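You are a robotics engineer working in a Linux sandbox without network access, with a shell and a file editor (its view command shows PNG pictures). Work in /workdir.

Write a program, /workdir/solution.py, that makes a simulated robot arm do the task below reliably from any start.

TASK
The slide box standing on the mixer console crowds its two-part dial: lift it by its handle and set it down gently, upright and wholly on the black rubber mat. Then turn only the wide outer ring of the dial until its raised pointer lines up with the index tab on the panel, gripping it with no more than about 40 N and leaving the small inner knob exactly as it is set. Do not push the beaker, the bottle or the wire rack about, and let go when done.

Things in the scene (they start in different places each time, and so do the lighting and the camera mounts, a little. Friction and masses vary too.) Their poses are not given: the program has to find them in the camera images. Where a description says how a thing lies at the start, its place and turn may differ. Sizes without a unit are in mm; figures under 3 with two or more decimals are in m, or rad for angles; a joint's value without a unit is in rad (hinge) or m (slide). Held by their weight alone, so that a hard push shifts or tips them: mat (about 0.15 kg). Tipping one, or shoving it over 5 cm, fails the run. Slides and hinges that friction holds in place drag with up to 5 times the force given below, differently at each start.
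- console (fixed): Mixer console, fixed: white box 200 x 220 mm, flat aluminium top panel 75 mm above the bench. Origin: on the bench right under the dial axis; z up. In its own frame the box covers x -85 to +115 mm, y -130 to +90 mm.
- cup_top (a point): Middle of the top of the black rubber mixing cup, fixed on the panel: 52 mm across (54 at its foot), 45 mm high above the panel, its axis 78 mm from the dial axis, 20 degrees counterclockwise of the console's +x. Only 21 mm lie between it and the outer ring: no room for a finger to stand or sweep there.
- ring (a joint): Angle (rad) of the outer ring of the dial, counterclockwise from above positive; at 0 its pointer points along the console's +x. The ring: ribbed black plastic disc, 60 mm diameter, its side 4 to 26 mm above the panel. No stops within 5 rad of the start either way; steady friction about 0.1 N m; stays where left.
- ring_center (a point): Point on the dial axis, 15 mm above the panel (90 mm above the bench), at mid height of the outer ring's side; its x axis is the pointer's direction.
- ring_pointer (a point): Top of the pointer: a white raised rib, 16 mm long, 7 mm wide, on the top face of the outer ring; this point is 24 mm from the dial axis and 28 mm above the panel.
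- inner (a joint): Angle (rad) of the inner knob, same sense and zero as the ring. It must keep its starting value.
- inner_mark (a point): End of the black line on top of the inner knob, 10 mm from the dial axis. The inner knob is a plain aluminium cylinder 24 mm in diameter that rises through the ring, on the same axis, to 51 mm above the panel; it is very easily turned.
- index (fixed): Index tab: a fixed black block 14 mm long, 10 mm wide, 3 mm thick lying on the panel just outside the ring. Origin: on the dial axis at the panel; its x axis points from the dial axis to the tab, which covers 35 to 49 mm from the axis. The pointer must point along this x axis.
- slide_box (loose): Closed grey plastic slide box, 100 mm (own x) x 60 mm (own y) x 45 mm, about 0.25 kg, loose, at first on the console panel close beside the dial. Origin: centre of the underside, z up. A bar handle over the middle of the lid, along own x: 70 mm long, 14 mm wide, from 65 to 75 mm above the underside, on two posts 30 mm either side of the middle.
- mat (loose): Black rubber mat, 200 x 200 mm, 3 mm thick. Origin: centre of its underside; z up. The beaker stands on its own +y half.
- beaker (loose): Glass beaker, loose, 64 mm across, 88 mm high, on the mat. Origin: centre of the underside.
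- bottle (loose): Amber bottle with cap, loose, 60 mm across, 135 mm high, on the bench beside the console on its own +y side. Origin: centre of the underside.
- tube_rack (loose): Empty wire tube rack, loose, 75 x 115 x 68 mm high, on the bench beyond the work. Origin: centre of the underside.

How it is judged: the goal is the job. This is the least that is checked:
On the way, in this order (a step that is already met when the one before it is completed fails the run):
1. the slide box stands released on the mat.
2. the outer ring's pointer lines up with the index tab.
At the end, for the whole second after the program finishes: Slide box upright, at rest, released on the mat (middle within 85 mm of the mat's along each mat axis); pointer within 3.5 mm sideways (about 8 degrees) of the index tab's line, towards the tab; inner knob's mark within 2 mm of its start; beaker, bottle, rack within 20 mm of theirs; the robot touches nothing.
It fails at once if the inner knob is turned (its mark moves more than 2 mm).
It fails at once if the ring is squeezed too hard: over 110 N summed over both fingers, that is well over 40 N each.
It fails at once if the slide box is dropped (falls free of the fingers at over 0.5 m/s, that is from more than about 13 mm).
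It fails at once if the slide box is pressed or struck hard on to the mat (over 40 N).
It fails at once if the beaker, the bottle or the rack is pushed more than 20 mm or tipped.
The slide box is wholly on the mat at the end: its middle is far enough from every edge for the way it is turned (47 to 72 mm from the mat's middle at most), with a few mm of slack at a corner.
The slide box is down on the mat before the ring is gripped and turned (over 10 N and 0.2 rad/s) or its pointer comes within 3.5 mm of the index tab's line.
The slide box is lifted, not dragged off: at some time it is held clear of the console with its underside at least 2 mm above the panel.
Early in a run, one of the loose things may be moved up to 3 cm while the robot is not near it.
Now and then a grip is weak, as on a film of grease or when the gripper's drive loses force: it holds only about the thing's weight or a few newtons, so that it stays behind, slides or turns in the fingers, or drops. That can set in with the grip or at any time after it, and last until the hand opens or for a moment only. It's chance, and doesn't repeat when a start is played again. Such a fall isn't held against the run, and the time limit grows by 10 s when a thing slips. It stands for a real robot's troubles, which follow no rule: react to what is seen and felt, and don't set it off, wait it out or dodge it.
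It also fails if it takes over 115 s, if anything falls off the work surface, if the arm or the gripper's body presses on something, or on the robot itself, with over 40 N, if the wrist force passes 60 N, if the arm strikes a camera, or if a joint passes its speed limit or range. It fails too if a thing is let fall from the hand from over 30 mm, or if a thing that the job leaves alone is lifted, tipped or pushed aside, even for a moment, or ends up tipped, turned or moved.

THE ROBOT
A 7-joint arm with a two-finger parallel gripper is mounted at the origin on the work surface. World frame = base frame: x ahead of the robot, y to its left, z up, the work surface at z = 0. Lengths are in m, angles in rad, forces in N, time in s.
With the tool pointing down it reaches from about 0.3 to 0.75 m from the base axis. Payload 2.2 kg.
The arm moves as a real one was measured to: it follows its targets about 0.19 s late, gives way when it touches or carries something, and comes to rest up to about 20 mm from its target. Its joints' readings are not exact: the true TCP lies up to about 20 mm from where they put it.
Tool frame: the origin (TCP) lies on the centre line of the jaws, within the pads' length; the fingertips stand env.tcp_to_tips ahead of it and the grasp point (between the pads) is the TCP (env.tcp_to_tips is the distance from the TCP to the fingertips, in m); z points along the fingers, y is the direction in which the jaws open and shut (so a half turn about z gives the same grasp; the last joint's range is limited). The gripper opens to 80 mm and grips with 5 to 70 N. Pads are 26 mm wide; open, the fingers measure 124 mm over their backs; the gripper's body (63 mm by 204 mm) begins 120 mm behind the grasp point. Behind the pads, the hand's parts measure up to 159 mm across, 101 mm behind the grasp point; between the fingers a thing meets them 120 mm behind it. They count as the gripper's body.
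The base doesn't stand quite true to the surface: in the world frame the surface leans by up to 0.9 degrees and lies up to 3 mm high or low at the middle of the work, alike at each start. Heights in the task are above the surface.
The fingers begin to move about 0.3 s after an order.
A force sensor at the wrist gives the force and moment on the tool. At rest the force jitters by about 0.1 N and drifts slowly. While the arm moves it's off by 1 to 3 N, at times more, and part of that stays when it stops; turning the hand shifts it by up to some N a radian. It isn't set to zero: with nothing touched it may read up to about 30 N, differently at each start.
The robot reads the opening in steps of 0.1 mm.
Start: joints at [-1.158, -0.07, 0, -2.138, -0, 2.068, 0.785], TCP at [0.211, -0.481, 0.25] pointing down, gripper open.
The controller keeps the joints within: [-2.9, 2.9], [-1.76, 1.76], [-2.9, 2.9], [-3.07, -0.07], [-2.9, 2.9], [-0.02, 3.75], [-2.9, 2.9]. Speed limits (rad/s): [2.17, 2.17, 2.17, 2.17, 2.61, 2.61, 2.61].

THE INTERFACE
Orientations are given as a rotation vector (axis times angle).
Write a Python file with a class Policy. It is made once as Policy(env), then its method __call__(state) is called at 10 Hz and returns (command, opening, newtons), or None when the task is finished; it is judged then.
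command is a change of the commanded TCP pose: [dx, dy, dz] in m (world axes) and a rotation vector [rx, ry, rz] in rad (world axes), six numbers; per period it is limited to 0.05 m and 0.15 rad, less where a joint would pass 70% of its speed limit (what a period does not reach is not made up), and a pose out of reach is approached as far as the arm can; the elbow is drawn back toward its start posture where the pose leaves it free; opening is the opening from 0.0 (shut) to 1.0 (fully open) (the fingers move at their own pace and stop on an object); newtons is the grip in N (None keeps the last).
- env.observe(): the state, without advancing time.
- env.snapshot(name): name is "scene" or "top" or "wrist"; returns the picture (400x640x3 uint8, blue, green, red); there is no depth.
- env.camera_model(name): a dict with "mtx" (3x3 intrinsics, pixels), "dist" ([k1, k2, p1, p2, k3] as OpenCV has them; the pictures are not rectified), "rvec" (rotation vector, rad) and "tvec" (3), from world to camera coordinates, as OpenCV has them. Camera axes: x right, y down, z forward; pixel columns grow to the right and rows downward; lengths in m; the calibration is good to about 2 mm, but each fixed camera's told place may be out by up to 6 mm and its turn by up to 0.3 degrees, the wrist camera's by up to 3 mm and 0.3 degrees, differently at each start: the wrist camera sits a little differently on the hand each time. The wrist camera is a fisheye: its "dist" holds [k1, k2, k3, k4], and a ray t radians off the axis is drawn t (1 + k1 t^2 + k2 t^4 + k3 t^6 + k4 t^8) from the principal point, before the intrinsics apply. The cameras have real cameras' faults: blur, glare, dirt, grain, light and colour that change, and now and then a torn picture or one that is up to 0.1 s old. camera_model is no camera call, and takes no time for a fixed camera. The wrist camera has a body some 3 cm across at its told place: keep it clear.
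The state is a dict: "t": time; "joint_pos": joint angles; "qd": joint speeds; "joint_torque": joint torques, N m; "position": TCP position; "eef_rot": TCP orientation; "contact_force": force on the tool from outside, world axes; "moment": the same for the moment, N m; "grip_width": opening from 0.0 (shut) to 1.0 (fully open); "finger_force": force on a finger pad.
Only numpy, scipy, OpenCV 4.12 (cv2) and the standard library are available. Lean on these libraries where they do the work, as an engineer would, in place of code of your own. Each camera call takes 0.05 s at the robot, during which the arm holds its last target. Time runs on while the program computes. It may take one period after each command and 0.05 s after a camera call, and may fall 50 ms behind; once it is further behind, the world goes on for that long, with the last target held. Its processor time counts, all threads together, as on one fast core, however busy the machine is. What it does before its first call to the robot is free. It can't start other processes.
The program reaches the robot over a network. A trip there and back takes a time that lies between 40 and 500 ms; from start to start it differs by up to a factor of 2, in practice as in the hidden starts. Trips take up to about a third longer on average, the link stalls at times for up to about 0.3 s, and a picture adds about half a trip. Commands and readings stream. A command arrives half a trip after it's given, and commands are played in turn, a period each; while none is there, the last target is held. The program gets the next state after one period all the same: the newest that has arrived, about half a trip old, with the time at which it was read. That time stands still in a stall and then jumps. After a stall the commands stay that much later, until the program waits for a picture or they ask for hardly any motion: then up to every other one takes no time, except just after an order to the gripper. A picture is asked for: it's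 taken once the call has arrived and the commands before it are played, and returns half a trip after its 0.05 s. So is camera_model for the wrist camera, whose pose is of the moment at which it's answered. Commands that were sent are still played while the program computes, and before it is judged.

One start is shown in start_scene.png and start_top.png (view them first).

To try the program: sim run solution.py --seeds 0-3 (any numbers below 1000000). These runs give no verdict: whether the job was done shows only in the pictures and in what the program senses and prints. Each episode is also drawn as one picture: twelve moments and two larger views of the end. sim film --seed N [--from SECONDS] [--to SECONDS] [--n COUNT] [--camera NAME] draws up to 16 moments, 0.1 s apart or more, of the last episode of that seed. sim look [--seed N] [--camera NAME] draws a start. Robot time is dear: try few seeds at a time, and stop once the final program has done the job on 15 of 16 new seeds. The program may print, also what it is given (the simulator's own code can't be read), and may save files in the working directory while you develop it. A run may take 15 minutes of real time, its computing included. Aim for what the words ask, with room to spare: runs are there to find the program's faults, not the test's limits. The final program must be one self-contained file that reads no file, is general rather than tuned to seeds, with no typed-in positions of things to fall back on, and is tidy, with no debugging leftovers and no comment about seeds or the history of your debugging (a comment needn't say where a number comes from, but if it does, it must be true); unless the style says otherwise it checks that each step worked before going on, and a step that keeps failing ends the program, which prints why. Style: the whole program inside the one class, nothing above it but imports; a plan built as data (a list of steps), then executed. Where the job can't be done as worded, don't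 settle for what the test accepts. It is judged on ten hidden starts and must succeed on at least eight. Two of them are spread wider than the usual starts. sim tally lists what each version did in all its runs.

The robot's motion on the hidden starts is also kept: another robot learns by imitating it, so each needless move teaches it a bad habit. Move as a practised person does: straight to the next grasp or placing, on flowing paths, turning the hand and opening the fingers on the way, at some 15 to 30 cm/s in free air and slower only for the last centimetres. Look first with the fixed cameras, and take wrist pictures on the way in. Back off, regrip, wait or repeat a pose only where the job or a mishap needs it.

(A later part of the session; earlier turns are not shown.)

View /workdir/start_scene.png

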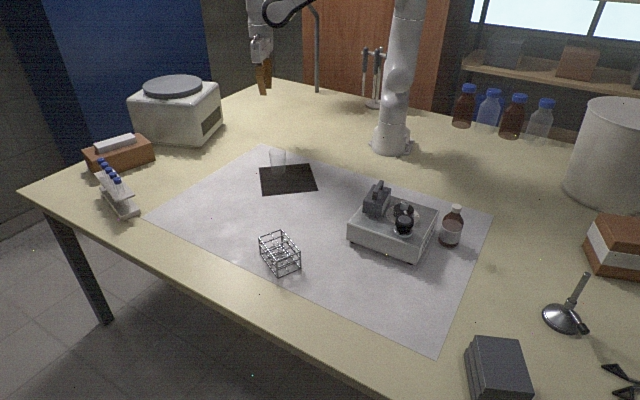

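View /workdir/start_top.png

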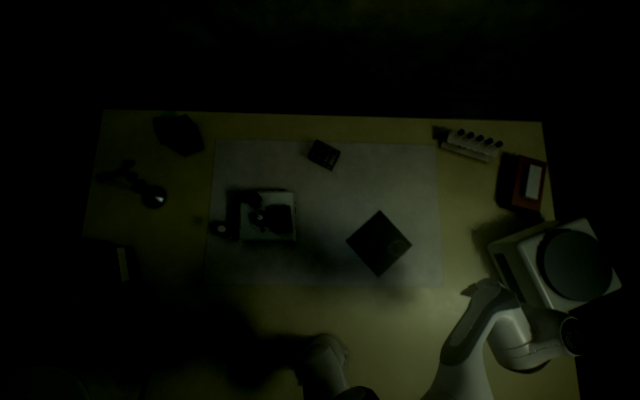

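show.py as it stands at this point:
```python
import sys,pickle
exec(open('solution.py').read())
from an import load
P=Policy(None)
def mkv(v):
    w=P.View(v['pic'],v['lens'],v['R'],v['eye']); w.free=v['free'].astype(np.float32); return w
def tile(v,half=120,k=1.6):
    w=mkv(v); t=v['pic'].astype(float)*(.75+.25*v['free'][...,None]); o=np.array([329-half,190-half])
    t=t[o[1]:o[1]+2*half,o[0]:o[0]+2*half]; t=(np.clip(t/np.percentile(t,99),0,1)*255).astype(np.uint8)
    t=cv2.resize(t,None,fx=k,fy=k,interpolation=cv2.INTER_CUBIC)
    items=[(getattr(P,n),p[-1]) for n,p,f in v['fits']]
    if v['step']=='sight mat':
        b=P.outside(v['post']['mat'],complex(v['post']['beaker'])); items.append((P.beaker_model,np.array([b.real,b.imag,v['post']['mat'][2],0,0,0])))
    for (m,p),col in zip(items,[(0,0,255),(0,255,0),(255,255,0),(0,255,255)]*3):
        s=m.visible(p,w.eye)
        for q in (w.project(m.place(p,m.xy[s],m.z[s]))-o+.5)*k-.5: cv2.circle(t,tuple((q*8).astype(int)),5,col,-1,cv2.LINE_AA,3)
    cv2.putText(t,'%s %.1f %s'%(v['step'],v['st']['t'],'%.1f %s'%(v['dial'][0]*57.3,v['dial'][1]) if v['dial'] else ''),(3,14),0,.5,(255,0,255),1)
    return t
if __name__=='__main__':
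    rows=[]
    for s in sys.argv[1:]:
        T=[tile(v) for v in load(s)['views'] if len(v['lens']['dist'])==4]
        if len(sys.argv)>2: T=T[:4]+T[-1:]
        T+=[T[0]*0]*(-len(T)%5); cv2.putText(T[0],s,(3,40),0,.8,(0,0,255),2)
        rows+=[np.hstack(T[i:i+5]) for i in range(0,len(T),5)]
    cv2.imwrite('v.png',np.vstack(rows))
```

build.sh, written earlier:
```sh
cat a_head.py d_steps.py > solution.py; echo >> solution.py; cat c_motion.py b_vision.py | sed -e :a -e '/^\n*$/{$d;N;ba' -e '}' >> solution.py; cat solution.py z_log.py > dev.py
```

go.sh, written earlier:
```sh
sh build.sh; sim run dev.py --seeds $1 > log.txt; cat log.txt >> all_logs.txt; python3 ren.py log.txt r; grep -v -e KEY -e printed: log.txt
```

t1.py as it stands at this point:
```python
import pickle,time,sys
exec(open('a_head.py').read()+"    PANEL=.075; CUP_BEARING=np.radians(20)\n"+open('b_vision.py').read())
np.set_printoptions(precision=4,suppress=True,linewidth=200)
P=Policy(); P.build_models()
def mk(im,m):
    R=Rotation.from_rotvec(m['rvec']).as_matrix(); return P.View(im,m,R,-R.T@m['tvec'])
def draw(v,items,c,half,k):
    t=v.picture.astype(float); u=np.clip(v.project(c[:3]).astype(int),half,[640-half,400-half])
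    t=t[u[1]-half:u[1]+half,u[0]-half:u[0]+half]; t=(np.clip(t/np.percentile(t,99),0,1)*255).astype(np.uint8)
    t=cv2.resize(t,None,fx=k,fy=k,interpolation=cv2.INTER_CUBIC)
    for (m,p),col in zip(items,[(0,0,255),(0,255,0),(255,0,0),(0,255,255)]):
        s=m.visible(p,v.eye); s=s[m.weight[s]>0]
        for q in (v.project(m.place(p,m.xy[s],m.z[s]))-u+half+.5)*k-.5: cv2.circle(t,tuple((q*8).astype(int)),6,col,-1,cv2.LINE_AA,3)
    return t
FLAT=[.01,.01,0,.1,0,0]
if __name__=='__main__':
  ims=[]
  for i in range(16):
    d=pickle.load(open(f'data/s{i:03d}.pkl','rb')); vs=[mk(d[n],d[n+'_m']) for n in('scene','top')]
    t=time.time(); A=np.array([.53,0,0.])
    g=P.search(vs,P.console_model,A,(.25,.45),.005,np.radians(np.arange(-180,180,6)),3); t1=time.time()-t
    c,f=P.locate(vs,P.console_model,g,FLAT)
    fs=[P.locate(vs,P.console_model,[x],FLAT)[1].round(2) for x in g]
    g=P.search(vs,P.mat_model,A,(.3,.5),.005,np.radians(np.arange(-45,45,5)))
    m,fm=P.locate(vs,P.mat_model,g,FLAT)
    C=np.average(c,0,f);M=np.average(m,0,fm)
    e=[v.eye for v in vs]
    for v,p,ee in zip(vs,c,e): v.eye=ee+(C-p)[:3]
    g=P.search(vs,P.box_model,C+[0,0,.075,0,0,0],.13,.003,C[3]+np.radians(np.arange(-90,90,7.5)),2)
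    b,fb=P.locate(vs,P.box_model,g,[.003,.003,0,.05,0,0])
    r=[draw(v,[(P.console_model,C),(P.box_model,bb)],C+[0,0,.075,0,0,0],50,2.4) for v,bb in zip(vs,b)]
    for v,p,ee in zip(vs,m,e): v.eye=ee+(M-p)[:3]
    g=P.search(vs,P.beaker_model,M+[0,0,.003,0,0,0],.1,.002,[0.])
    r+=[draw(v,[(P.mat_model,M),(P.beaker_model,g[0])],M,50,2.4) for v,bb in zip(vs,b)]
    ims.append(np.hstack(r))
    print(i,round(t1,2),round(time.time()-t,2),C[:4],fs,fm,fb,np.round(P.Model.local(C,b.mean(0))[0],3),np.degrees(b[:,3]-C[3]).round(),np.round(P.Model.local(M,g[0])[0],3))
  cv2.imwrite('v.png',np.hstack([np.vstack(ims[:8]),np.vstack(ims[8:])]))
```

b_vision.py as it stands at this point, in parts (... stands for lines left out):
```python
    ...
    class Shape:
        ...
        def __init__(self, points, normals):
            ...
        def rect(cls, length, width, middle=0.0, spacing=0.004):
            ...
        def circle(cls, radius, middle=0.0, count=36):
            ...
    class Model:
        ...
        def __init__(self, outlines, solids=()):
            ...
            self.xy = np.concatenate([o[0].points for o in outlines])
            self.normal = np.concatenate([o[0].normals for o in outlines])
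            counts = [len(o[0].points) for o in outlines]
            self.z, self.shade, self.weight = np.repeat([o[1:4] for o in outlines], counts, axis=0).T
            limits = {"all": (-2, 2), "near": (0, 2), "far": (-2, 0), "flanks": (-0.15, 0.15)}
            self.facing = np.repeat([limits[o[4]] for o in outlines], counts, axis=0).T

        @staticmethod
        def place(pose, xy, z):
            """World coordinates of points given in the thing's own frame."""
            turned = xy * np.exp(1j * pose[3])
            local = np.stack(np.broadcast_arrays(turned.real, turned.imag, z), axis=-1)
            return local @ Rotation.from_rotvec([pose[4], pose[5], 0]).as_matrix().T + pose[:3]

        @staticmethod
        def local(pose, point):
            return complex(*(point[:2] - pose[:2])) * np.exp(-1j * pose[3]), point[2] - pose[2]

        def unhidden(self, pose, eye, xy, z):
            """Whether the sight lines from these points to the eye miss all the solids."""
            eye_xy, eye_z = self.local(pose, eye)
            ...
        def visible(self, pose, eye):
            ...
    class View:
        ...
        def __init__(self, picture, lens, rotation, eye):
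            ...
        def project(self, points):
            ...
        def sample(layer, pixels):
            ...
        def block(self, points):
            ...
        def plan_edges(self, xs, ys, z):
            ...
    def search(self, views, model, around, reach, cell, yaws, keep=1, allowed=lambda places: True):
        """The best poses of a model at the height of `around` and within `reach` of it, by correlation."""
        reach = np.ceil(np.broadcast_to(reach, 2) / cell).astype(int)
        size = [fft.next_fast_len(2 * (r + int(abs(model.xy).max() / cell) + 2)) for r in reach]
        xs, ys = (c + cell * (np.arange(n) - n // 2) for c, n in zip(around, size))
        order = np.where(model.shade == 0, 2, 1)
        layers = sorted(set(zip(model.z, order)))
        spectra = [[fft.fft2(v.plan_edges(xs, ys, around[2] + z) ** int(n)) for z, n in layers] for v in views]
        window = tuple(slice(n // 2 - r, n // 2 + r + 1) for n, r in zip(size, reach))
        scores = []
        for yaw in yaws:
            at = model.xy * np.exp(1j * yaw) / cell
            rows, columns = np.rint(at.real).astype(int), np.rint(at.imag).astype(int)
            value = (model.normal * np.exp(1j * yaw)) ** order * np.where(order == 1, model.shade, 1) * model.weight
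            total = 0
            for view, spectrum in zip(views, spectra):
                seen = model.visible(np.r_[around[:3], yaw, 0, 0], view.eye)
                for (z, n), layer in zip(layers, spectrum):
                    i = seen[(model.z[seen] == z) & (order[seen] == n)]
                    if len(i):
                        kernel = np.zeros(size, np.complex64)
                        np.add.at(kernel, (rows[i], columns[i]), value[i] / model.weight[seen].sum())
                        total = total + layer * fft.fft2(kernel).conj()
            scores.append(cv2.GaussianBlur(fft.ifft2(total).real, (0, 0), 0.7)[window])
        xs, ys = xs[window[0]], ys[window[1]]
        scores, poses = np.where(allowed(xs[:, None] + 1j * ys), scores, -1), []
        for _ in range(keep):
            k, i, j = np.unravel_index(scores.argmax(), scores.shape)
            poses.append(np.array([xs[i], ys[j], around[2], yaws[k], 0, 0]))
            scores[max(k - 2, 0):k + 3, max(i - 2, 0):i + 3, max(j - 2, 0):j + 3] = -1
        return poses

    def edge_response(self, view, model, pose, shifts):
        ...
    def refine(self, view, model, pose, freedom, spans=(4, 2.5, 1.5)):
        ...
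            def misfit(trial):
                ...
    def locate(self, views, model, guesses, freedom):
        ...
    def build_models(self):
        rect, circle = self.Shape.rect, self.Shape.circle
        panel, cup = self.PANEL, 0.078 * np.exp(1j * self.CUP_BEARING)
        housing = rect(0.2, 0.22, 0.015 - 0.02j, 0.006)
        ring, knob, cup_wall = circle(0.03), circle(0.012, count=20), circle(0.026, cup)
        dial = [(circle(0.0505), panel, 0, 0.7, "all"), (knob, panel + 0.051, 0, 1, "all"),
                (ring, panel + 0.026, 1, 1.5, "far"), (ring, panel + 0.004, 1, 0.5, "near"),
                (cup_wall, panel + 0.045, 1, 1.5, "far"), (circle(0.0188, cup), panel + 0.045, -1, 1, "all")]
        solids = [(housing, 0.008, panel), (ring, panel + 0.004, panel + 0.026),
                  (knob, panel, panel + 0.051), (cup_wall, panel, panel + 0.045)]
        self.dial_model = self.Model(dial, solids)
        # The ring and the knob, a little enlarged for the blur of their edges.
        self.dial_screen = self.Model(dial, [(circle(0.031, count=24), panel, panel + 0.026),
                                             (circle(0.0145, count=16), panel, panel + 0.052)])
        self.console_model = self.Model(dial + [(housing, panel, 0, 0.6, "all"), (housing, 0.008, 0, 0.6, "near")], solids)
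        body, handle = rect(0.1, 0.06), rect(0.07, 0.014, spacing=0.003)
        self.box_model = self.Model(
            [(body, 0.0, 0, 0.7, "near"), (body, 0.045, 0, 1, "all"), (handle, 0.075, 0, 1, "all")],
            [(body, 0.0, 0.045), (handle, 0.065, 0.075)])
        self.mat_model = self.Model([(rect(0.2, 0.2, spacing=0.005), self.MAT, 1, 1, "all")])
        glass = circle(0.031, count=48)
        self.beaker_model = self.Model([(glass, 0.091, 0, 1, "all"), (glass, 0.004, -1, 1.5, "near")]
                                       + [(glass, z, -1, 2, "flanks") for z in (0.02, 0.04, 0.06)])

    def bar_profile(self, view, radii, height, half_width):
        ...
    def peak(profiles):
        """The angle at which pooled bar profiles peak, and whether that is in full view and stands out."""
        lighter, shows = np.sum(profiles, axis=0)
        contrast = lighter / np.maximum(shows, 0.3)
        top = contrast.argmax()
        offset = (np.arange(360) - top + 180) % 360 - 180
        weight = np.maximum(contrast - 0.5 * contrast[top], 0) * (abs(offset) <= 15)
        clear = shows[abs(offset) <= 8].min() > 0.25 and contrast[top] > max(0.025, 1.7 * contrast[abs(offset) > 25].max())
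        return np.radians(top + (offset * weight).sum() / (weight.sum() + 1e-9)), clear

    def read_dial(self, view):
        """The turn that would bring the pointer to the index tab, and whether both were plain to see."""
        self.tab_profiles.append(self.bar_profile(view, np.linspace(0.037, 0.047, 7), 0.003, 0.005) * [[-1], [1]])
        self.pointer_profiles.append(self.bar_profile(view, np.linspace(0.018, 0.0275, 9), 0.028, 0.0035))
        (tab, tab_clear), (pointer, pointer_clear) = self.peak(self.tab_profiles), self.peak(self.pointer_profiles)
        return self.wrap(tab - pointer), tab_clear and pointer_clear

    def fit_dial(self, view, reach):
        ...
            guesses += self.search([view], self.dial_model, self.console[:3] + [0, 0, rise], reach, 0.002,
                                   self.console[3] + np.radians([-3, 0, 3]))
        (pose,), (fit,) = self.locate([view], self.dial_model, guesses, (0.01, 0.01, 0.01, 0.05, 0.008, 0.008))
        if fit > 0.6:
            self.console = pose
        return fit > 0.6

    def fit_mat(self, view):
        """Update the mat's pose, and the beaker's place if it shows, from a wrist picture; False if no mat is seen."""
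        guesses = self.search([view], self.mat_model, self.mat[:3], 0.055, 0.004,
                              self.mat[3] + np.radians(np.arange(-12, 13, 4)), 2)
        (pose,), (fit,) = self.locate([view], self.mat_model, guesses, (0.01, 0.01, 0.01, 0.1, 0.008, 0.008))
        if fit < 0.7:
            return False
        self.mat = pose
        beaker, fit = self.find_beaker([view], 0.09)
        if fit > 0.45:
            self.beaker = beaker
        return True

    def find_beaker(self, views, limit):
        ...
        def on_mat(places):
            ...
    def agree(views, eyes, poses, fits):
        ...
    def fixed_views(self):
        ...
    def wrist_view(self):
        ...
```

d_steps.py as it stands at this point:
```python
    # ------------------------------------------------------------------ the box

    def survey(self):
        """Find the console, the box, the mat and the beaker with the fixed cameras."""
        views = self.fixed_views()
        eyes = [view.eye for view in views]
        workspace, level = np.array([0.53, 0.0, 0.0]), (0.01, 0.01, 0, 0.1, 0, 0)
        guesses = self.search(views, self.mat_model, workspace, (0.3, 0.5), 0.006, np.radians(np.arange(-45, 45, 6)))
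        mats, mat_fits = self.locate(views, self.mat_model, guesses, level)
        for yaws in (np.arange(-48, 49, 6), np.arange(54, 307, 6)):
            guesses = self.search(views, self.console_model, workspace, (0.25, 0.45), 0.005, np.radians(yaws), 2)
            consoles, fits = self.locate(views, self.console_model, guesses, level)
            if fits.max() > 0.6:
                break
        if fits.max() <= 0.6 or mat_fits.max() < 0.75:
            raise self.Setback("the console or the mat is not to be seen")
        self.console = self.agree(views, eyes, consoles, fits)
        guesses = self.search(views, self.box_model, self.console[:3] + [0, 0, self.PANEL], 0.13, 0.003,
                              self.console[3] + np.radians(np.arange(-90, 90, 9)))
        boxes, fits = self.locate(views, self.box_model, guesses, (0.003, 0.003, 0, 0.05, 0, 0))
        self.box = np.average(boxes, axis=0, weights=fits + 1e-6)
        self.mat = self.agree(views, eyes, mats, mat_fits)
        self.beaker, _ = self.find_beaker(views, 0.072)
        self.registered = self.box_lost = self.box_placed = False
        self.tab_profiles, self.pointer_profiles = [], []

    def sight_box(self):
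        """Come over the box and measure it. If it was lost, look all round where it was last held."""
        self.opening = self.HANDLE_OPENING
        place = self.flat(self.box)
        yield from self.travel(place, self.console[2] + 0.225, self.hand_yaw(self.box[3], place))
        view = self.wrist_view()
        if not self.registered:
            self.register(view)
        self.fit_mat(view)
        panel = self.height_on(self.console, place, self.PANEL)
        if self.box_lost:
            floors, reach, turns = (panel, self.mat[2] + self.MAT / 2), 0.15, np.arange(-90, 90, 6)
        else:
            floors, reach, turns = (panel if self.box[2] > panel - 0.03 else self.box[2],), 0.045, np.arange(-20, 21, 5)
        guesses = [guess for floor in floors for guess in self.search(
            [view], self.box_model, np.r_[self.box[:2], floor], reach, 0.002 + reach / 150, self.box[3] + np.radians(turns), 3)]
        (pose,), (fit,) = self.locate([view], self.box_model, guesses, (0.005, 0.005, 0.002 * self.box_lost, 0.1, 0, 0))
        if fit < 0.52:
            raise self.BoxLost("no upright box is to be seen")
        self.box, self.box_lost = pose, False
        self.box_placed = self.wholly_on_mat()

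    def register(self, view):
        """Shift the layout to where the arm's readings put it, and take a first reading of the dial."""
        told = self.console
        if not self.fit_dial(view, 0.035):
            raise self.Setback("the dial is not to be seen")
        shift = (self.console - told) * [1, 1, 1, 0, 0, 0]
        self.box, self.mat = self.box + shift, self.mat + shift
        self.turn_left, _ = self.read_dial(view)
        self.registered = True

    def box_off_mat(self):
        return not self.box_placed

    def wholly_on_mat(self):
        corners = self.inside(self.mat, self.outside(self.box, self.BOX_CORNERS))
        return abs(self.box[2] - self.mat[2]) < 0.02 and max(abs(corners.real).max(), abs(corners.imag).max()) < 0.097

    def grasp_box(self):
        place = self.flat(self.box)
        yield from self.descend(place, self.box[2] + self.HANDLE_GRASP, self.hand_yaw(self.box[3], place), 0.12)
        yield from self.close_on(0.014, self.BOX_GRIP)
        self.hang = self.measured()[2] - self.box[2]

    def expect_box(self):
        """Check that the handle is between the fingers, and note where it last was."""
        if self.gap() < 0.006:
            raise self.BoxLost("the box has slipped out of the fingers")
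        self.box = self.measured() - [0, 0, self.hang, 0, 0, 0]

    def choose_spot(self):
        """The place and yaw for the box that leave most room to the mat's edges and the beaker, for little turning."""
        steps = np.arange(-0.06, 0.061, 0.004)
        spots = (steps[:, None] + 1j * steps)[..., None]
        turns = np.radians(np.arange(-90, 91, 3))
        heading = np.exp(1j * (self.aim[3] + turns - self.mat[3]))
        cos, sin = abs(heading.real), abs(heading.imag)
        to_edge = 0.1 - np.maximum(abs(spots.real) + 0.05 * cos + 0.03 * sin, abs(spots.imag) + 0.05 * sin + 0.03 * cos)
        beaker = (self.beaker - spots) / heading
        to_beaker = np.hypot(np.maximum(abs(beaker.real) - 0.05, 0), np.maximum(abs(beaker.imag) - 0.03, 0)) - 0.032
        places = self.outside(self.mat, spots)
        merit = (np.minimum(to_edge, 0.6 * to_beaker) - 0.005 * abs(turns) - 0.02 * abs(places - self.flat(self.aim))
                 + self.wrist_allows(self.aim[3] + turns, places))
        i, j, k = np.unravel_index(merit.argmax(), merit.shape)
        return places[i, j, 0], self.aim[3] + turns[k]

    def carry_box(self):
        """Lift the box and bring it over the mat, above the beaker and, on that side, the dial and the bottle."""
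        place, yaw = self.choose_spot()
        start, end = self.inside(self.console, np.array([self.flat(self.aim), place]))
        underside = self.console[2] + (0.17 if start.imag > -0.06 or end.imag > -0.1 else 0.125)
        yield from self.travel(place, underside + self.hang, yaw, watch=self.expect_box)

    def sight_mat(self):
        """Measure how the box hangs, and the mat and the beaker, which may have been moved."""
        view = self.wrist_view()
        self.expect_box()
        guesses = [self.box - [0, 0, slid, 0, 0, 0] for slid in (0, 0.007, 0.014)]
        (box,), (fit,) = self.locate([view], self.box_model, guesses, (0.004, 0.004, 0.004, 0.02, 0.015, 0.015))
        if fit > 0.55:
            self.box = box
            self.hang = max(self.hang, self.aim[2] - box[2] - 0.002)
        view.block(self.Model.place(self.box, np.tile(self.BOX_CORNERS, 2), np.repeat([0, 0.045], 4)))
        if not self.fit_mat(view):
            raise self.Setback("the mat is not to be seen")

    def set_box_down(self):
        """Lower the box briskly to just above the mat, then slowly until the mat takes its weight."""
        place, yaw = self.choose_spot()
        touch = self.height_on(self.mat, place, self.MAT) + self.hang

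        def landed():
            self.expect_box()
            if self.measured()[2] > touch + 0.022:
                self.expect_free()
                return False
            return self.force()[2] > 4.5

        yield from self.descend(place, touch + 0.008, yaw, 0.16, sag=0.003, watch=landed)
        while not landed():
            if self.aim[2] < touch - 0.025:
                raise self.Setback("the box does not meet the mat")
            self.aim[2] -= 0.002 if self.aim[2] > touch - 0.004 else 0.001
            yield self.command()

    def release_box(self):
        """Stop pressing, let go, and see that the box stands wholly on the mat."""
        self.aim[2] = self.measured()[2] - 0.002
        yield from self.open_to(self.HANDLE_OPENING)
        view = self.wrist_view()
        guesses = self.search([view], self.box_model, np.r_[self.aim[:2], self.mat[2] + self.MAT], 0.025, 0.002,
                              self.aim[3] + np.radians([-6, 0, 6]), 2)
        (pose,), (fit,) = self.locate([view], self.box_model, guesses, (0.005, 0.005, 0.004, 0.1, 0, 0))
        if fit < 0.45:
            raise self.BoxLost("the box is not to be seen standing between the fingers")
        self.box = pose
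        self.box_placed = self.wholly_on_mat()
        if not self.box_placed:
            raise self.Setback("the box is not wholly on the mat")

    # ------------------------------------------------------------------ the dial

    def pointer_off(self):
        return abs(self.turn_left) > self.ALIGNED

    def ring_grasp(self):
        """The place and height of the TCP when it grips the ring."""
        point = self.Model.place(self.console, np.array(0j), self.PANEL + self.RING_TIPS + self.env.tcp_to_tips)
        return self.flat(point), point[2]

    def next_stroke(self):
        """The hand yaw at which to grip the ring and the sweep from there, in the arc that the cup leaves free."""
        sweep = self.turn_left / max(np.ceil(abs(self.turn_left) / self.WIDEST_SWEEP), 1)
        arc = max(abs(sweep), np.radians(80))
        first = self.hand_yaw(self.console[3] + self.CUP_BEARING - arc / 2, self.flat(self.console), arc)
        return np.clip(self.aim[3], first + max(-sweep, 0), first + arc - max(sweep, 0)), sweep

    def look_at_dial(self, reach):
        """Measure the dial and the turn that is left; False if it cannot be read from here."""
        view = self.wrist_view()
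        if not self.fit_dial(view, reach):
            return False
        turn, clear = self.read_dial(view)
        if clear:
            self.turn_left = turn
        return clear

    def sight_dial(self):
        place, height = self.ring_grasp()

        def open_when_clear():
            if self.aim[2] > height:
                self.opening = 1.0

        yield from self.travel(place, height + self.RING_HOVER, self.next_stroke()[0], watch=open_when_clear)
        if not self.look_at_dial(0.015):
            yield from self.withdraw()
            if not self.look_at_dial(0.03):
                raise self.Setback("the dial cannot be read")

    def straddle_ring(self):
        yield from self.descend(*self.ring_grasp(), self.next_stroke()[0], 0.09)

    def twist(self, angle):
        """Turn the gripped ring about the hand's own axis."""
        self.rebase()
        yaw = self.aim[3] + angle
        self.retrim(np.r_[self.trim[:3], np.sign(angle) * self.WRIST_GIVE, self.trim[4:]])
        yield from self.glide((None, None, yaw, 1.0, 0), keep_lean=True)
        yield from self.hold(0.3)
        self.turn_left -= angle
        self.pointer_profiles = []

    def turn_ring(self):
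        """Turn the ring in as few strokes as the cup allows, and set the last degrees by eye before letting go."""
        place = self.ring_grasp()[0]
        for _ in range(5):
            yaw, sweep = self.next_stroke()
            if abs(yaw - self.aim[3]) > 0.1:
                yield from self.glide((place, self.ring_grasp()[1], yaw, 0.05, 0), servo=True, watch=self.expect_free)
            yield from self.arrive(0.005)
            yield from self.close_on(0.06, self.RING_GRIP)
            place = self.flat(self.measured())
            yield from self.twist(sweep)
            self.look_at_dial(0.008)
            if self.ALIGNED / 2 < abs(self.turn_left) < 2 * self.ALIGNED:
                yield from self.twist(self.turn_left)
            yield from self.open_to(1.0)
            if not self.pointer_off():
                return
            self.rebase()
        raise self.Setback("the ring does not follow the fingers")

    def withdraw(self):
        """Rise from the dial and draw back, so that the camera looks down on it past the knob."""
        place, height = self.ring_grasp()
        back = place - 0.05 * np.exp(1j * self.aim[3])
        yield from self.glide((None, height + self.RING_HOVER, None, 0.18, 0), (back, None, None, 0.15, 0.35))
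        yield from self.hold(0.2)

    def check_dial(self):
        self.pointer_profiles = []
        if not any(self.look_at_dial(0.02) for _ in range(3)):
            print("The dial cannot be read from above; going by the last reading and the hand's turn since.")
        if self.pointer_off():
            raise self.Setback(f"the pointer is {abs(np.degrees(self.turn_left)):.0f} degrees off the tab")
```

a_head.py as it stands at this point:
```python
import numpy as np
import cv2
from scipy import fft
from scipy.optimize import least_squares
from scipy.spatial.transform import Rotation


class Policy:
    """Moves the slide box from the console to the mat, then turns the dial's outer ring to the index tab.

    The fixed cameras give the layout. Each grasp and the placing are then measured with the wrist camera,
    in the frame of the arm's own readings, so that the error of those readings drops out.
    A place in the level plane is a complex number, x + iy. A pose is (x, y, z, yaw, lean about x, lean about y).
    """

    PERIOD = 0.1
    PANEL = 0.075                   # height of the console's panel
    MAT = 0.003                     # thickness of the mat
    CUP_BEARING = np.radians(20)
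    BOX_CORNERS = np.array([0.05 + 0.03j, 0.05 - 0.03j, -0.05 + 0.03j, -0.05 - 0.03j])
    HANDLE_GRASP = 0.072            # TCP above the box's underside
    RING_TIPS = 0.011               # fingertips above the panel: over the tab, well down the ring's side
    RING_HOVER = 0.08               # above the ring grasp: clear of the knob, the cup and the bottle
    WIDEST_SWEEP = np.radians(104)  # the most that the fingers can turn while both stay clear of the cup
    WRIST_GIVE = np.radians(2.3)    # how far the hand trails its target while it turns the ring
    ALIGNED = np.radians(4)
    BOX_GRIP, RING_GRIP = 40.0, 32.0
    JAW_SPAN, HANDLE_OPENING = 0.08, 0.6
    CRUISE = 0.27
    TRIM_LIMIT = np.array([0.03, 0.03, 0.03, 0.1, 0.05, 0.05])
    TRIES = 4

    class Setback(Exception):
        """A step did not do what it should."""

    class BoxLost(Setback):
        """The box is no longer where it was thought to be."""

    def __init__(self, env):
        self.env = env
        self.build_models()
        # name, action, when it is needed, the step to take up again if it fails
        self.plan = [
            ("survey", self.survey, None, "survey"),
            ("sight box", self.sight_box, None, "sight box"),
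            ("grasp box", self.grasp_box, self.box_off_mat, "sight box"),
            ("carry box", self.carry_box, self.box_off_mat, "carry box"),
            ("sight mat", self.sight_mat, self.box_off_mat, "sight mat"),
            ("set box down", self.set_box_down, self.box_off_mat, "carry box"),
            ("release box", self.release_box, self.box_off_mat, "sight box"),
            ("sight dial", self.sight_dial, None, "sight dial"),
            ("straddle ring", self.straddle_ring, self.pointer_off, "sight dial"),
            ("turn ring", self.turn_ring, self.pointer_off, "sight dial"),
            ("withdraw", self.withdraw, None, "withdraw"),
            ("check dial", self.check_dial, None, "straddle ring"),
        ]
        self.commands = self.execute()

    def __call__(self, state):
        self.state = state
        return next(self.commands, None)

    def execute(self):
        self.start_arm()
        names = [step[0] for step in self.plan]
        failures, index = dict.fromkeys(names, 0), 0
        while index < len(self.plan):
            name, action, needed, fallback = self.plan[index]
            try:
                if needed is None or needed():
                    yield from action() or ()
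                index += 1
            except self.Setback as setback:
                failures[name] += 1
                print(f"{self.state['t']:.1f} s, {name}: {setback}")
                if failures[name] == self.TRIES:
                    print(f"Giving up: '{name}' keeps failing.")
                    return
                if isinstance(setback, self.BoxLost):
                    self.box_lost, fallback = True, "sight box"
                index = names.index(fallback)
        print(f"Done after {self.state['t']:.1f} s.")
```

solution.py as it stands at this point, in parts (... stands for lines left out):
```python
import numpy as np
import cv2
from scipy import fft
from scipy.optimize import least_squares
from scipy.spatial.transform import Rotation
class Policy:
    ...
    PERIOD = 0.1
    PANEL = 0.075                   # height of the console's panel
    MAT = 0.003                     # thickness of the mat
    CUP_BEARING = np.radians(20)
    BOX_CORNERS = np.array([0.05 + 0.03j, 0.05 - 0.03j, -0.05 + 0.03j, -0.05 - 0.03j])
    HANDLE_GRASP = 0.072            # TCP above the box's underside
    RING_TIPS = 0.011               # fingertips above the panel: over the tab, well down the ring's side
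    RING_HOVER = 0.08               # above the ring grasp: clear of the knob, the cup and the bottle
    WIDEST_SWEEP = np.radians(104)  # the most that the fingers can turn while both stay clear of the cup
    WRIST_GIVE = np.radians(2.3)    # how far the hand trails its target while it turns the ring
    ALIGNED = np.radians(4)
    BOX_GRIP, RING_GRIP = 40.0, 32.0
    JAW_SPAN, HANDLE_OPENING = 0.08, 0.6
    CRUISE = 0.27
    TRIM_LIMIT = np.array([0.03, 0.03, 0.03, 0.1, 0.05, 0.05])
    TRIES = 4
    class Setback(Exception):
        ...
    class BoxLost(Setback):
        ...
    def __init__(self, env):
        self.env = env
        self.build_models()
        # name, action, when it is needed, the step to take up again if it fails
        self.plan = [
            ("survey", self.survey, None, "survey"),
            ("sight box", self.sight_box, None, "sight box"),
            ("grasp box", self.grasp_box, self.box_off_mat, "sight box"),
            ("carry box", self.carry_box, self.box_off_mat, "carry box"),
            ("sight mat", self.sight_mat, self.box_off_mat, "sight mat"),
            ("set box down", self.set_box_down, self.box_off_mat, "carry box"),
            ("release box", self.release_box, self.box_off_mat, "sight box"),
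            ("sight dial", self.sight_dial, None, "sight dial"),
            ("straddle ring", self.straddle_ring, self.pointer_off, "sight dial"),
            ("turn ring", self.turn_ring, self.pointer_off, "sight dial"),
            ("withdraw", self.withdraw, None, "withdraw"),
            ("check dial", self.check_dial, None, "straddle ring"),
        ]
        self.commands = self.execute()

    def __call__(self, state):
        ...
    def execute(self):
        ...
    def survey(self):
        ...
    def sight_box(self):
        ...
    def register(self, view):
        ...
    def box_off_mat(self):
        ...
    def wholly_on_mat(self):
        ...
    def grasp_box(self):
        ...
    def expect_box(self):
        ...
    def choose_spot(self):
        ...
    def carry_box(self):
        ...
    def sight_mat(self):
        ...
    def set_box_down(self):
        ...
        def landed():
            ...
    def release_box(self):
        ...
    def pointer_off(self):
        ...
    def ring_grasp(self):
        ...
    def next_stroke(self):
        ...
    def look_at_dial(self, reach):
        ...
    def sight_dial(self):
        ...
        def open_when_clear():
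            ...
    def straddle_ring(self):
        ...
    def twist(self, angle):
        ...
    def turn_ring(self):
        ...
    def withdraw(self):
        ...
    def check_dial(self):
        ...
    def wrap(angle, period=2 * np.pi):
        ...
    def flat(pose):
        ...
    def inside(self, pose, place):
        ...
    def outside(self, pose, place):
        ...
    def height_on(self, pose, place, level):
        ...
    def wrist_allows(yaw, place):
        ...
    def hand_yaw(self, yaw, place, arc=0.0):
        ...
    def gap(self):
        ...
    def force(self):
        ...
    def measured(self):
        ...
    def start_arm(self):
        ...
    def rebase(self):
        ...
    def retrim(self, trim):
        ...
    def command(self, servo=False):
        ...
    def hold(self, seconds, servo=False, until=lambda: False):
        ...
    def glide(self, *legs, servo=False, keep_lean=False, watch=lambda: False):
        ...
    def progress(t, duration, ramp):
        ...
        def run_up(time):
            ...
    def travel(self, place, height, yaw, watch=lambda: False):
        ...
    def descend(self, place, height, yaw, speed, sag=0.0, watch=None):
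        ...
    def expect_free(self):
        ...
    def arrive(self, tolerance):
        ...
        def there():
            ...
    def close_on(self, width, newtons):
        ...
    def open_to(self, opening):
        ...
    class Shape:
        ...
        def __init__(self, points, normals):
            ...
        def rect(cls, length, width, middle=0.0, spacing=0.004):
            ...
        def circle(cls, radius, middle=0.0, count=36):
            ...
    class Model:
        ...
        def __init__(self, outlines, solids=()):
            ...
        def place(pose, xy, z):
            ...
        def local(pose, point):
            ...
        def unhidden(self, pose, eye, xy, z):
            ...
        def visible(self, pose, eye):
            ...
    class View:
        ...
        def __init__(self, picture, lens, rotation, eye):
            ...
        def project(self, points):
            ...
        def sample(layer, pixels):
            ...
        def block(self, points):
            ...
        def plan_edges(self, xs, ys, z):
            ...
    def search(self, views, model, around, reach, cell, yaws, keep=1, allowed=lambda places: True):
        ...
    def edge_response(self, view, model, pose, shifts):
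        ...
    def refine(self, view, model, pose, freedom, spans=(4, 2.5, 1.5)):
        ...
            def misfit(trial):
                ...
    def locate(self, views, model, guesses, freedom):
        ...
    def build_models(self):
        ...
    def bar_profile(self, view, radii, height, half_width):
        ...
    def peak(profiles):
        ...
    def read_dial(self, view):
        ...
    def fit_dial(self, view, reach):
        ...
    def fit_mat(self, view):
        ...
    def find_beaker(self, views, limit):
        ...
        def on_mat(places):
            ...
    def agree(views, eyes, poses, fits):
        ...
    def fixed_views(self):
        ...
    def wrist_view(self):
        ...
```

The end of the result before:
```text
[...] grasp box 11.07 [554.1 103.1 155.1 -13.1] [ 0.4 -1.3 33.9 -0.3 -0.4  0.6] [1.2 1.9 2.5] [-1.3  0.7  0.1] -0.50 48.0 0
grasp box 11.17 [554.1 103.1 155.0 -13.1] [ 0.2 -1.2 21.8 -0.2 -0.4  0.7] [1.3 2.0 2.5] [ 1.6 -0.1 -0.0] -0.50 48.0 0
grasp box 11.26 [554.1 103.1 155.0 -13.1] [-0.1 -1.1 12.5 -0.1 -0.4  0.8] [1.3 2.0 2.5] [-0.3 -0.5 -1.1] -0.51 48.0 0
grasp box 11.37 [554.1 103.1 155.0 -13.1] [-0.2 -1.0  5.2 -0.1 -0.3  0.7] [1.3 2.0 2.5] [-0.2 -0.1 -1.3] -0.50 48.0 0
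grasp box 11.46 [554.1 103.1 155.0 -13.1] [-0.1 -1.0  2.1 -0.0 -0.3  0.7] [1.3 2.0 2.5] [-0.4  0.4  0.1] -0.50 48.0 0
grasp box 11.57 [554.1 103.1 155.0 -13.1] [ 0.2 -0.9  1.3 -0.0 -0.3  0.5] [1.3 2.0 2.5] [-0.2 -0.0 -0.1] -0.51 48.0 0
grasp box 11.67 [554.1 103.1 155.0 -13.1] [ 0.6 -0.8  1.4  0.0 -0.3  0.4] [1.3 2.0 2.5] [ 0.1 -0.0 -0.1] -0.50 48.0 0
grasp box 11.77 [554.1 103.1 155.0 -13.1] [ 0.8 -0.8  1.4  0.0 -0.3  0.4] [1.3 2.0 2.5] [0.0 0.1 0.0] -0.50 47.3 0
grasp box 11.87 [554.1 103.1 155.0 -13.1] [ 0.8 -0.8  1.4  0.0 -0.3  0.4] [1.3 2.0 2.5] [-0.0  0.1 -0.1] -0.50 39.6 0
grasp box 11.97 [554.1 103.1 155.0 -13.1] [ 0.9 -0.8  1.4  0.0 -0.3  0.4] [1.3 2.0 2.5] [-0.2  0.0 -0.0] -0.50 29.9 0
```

```bash
cd /workdir; python3 - <<'E'
s=open('b_vision.py').read()
s=s.replace("max(0.025, 1.7 * contrast","max(0.1, 2.5 * contrast")
s=s.replace('''        self.tab_profiles.append(self.bar_profile(view, np.linspace(0.037, 0.047, 7), 0.003, 0.005) * [[-1], [1]])
''','''        self.tab_profiles.append(self.tab_profile(view))
''').replace('''    @staticmethod
    def peak(''','''    def tab_profile(self, view):
        return self.bar_profile(view, np.linspace(0.037, 0.047, 7), 0.003, 0.005) * [[-1], [1]]

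    @staticmethod
    def peak(''')
open('b_vision.py','w').write(s)
s=open('d_steps.py').read()
s=s.replace("        self.tab_profiles, self.pointer_profiles = [], []\n","")
s=s.replace('''        self.mat = self.agree(''','''        self.tab_profiles, self.pointer_profiles = [0.3 * self.tab_profile(views[1])], []
        self.mat = self.agree(''')
open('d_steps.py','w').write(s)
E
sh build.sh; cat > t6.py <<'E'
from show import *
import time
class E:
    def __init__(s,d): s.d=d
    def snapshot(s,n): return s.d[n]
    def camera_model(s,n): return s.d[n+'_m']
for s in range(13):
    P.env=E(pickle.load(open(f'data/s{s:03d}.pkl','rb'))); P.survey(); V=load(s)['views']; o=f'{s} top tab {P.peak(P.tab_profiles)[0]*57.3:.1f}'
    for v in V[2:]:
        if v['step'] in('sight box','sight dial'):
            w=mkv(v);P.console=v['post']['console']; r=P.read_dial(w); o+=' | %.1f%s tab %.1f'%(r[0]*57.3,'' if r[1] else '?',P.peak(P.tab_profiles)[0]*57.3)
            if len(o)>200: break
            t=time.time(); c=v['st']['position']
            g=[g for z in (.075,.0015) for g in P.search([w],P.box_model,np.r_[c[:2]+[.03,0],P.console[2]+z],.15,.003,np.radians(np.arange(-90,90,6)),3)]
            (p,),(f,)=P.locate([w],P.box_model,g,(.005,.005,.004,.1,0,0)); o+=' box %.2f d%.0f z%.0f'%(f,np.linalg.norm((p-v['post']['box'])[:2])*1e3,(p-v['post']['box'])[2]*1e3)
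    print(o,round(time.time()-t,2))
E
OMP_NUM_THREADS=1 python3 t6.py
```

```text
0 top tab 204.7 | -175.2 tab 205.1 box 0.81 d0 z-3 | -174.0 tab 205.4 box 0.51 d335 z-0 | -173.9 tab 205.4 box 0.47 d351 z5 | -173.9? tab 205.5 box 0.47 d376 z-2 0.28
1 top tab 153.4 | 91.3 tab 153.4 box 0.69 d1 z-4 | 89.1 tab 151.2 box 0.47 d285 z-2 0.27
2 top tab 161.9 | -148.7 tab 161.0 box 0.71 d0 z1 | -147.7 tab 161.5 box 0.51 d189 z71 0.26
3 top tab 163.8 | 132.9 tab 161.2 box 0.74 d0 z-1 | 133.2 tab 161.1 box 0.53 d511 z-14 0.26
4 top tab 157.6 | -164.4 tab 159.4 box 0.79 d0 z-2 | -163.2 tab 160.0 box 0.40 d504 z-10 0.27
5 top tab 158.2 | -138.7 tab 158.2 box 0.80 d0 z1 | -135.8 tab 161.5 box 0.49 d435 z60 0.25
6 top tab 117.9 | 124.7 tab 117.0 box 0.66 d0 z-1 | 124.2 tab 117.0 box 0.65 d0 z-0 | 124.6 tab 117.1 box 0.45 d327 z0 | 124.8 tab 117.1 box 0.44 d328 z2 | 124.9 tab 117.1 box 0.44 d327 z4 | 125.0 tab 117.0 0.34
7 top tab 144.3 | 140.8 tab 143.3 box 0.73 d0 z-1 | 140.4 tab 142.8 box 0.55 d563 z-17 0.26
8 top tab 131.4 | 140.7 tab 134.3 box 0.84 d2 z-7 | 141.4 tab 134.7 box 0.41 d410 z77 0.26
9 top tab 116.8 | 171.1? tab 116.8 box 0.67 d2 z5 | 170.6 tab 116.8 box 0.50 d457 z-12 0.29
10 top tab 175.6 | 151.6 tab 175.6 box 0.84 d0 z-2 | 152.0 tab 175.8 box 0.55 d312 z1 0.28
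11 top tab 183.8 | -127.4 tab 184.4 box 0.74 d1 z-8 | -126.6 tab 184.8 box 0.52 d248 z14 0.29
12 top tab 128.9 | 165.1 tab 128.1 box 0.74 d1 z-2 | 164.9 tab 127.7 box 0.52 d273 z-10 0.25
```

```bash
cd /workdir; python3 - <<'E'
s=open('d_steps.py').read()
i=s.index('    def sight_box'); j=s.index('    def register')
s=s[:i]+'''    def sight_box(self):
        """Come over the box and measure it. If it was lost, put the camera over its last place and look all round."""
        self.opening = self.HANDLE_OPENING
        yaw = self.hand_yaw(self.box[3], self.flat(self.box))
        place = self.flat(self.box) - (0.04 * np.exp(1j * yaw) if self.box_lost else 0)
        yield from self.travel(place, self.console[2] + 0.225, yaw)
        view = self.wrist_view()
        if not self.registered:
            self.register(view)
        self.fit_mat(view)
        if self.box_lost:
            pose, fit = self.find_box([view], 0.15, 0.003, np.arange(-90, 90, 6))
        else:
            pose, fit = self.find_box([view], 0.045, 0.002, np.arange(-20, 21, 5))
        if fit < (0.6 if self.box_lost else 0.54):
            if self.box_lost:
                pose, fit = self.find_box(self.fixed_views(), 0.3, 0.004, np.arange(-90, 90, 10))
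                if fit > 0.65 and 0.3 < abs(self.flat(pose)) < 0.75:
                    self.box = pose
            raise self.BoxLost("no upright box is to be seen")
        self.box, self.box_lost = pose, False
        self.box_placed = self.wholly_on_mat()

'''+s[j:]
s=s.replace('''        yield from self.travel(place, underside + self.hang, yaw, watch=self.expect_box)
''','''        grasp = self.aim.copy()

        def weak_from_the_start():
            self.expect_box()
            return (self.state["finger_force"] < 0.6 * self.BOX_GRIP and self.aim[2] < grasp[2] + 0.018
                    and self.aim[2] < self.picked_from + self.hang + 0.018 and not self.box_lifted)

        yield from self.travel(place, underside + self.hang, yaw, watch=weak_from_the_start)
''') if False else s
s=s.replace('''        self.hang = self.measured()[2] - self.box[2]
''','''        self.hang = self.measured()[2] - self.box[2]
        self.grasp_height = self.aim[2]
''')
s=s.replace('''        yield from self.travel(place, underside + self.hang, yaw, watch=self.expect_box)
''','''        pick = self.flat(self.aim)

        def weak_at_lift_off():
            self.expect_box()
            return (self.state["finger_force"] < 0.6 * self.BOX_GRIP and abs(self.flat(self.aim) - pick) < 0.01
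                    and self.aim[2] < self.grasp_height + 0.018)

        yield from self.travel(place, underside + self.hang, yaw, watch=weak_at_lift_off)
        if weak_at_lift_off():
            yield from self.glide((None, self.grasp_height, None, 0.1, 0))
            yield from self.open_to(self.HANDLE_OPENING / 2)
            self.rebase()
            self.box[2] = self.grasp_height - self.HANDLE_GRASP
            raise self.Setback("the grip has gone weak")
''')
open('d_steps.py','w').write(s)
s=open('a_head.py').read()
s=s.replace('self.carry_box, self.box_off_mat, "carry box"','self.carry_box, self.box_off_mat, "grasp box"')
open('a_head.py','w').write(s)
s=open('b_vision.py').read()
s=s.replace('''    def fit_mat(self''','''    def find_box(self, views, reach, cell, turns):
        """The likeliest upright pose of the box round its last one, on the panel or the bench, and how well it fits."""
        def over_console(places):
            places = self.inside(self.console, places) - self.HOUSING_MIDDLE
            return (abs(places.real) < 0.1) & (abs(places.imag) < 0.11)

        place = self.flat(self.box)
        bench = min(self.console, self.mat, key=lambda pose: abs(self.flat(pose) - place))[2] + self.MAT / 2
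        floors = [(self.height_on(self.console, place, self.PANEL), over_console), (bench, lambda places: ~over_console(places))]
        guesses = []
        for height, allowed in floors:
            if self.box_lost or allowed(np.array(place)):
                guesses += self.search(views, self.box_model, np.r_[self.box[:2], height], reach, cell,
                                       self.box[3] + np.radians(turns), 3, allowed)
        poses, fits = self.locate(views, self.box_model, guesses, (0.005, 0.005, 0, 0.1, 0, 0))
        return poses[fits.argmax()], fits.max()

    def fit_mat(self''')
s=s.replace("rect(0.2, 0.22, 0.015 - 0.02j, 0.006)","rect(0.2, 0.22, self.HOUSING_MIDDLE, 0.006)")
s=s.replace('''            poses.append(np.array([xs[i]''','''            if scores[k, i, j] == -1:
                break
            poses.append(np.array([xs[i]''')
open('b_vision.py','w').write(s)
s=open('a_head.py').read()
s=s.replace("    CUP_BEARING =","    HOUSING_MIDDLE = 0.015 - 0.02j  # in the console's frame\n    CUP_BEARING =")
open('a_head.py','w').write(s)
E
sh go.sh 6,11-17 | grep -v -e drawn ; python3 st.py 6 11 12 13 14 15 16 17
```

```text
seed 6: ran (33.98 s, 1.3 s of it while the program computed)
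  peaks (forces smoothed over 0.04 s; joint_speed as a share of its limit): {'wrist_N': 6.15, 'joint_speed': 0.41}
    Done after 31.9 s.
seed 11: ran (31.91 s, 1.07 s of it while the program computed)
  peaks (forces smoothed over 0.04 s; joint_speed as a share of its limit): {'wrist_N': 7.48, 'joint_speed': 0.59}
    Done after 29.8 s.
seed 12: ran (32.06 s, 0.9 s of it while the program computed)
  peaks (forces smoothed over 0.04 s; joint_speed as a share of its limit): {'wrist_N': 9.8, 'joint_speed': 0.43}
    Done after 30.0 s.
seed 13: ran (33.35 s, 1.11 s of it while the program computed)
  peaks (forces smoothed over 0.04 s; joint_speed as a share of its limit): {'wrist_N': 9.21, 'joint_speed': 0.42}
    Done after 31.4 s.
seed 14: ran (31.22 s, 1.17 s of it while the program computed)
  peaks (forces smoothed over 0.04 s; joint_speed as a share of its limit): {'wrist_N': 8.81, 'joint_speed': 0.42}
    Done after 29.2 s.
seed 15: ran (35.47 s, 1.12 s of it while the program computed)
  peaks (forces smoothed over 0.04 s; joint_speed as a share of its limit): {'wrist_N': 9.18, 'joint_speed': 0.42}
    Done after 33.2 s.
seed 16: ran (32.0 s, 1.32 s of it while the program computed)
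  peaks (forces smoothed over 0.04 s; joint_speed as a share of its limit): {'wrist_N': 5.4, 'joint_speed': 0.45}
    Done after 30.0 s.
seed 17: ran (28.4 s, 1.1 s of it while the program computed)
  peaks (forces smoothed over 0.04 s; joint_speed as a share of its limit): {'wrist_N': 7.08, 'joint_speed': 0.48}
    Done after 26.3 s.
8 run
  6 T32 lag4.1 grasp[2.0 0.4 0.7]F0 hang73/71 touch-0.7 edge27 bk47 dbk9 ringtop[1.5 0.5] closeF[3, 1] Mz0.97 tips[11, 10] dial125.1 125.5 60.6 -3.3 2.2 | m0.97 c0.78 b0.74 b0.82 d0.75 m0.97 b0.81 b0.66 b0.65 m0.95 b0.49 b0.62 d0.78 d0.82 d0.80 d0.81
 11 T30 lag4.0 grasp[2.5 1.1 1.9]F-0 hang74/72 touch+1.1 edge24 bk46 dbk4 ringtop[1.1 0.2] closeF[5, 1] Mz0.60 tips[12, 10] dial-127.1 -126.3 -134.3? 79.5? -3.7 | m0.98 c0.78 b0.81 b0.59 d0.90 m0.98 b0.49 b0.74 b0.74 m0.98 b0.56 b0.65 d0.82 d0.86 d0.88 d0.88
 12 T30 lag4.0 grasp[0.3 1.6 1.3]F-0 hang73/72 touch+3.8 edge26 bk42 dbk13 ringtop[-2.9 -1.3] closeF[1, 2] Mz0.96 tips[11, 11] dial165.1 164.9 79.5 -3.2? -1.2 | m0.98 c0.82 b0.81 b0.79 d0.87 m0.97 b0.80 b0.74 b0.81 m0.98 b0.72 b0.68 d0.92 d0.85 d0.86 d0.91
 13 T31 lag3.0 grasp[ 2.9 -1.6 -0.2]F1 hang72/70 touch+2.6 edge31 bk47 dbk16 ringtop[ 1.0 -1.9] closeF[3, 0] Mz0.61 tips[10, 10] dial174.9 174.8 86.2 -1.1 0.8 | m0.99 c0.76 b0.76 b0.52 d0.90 m0.98 b0.78 b0.80 b0.72 m0.98 b0.73 b0.77 d0.89 d0.90 d0.91 d0.90
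 14 T29 lag3.0 grasp[ 2.7 -0.9  0.2]F1 hang72/70 touch+2.0 edge29 bk49 dbk9 ringtop[-2.4  0.8] closeF[2, 1] Mz0.50 tips[11, 10] dial-111.8 -114.4 -119.6? -101.8? -2.7 | m0.98 c0.82 b0.71 b0.72 d0.95 m0.97 b0.41 b0.75 b0.75 m0.98 b0.74 b0.73 d0.87 d0.91 d0.90 d0.93
 15 T33 lag4.4 grasp[3.3 1.0 1.3]F0 hang73/74 touch+1.0 edge29 bk38 dbk13 ringtop[2.5 0.8] closeF[5, 2] Mz0.65 tips[10, 9] dial134.2 134.0 70.5? 6.1? 1.4 | m0.98 c0.81 b0.86 b0.81 d0.90 m0.98 b0.69 b0.78 b0.66 m0.97 b0.67 b0.69 d0.90 d0.88 d0.89 d0.86
 16 T30 lag3.8 grasp[3.2 0.2 0.7]F-0 hang73/70 touch+0.5 edge27 bk42 dbk12 ringtop[-2.6 -2.0] closeF[1, 1] Mz0.37 tips[12, 11] dial122.0 122.0 57.7 -1.5 -0.2 | m0.98 c0.78 b0.74 b0.86 d0.87 m0.96 b0.77 b0.72 b0.82 m0.98 b0.65 b0.70 d0.88 d0.81 d0.80 d0.85
 17 T26 lag4.0 grasp[ 3.0 -0.0 -0.0]F-0 hang72/69 touch+3.3 edge31 bk37 dbk6 ringtop[1.5 0.1] closeF[3] Mz0.33 tips[10] dial78.0 77.9 -1.0 0.6 | m0.98 c0.81 b0.83 b0.79 d0.88 m0.98 b0.63 b0.75 b0.71 m0.98 b0.74 b0.78 d0.87 d0.90 d0.89
```

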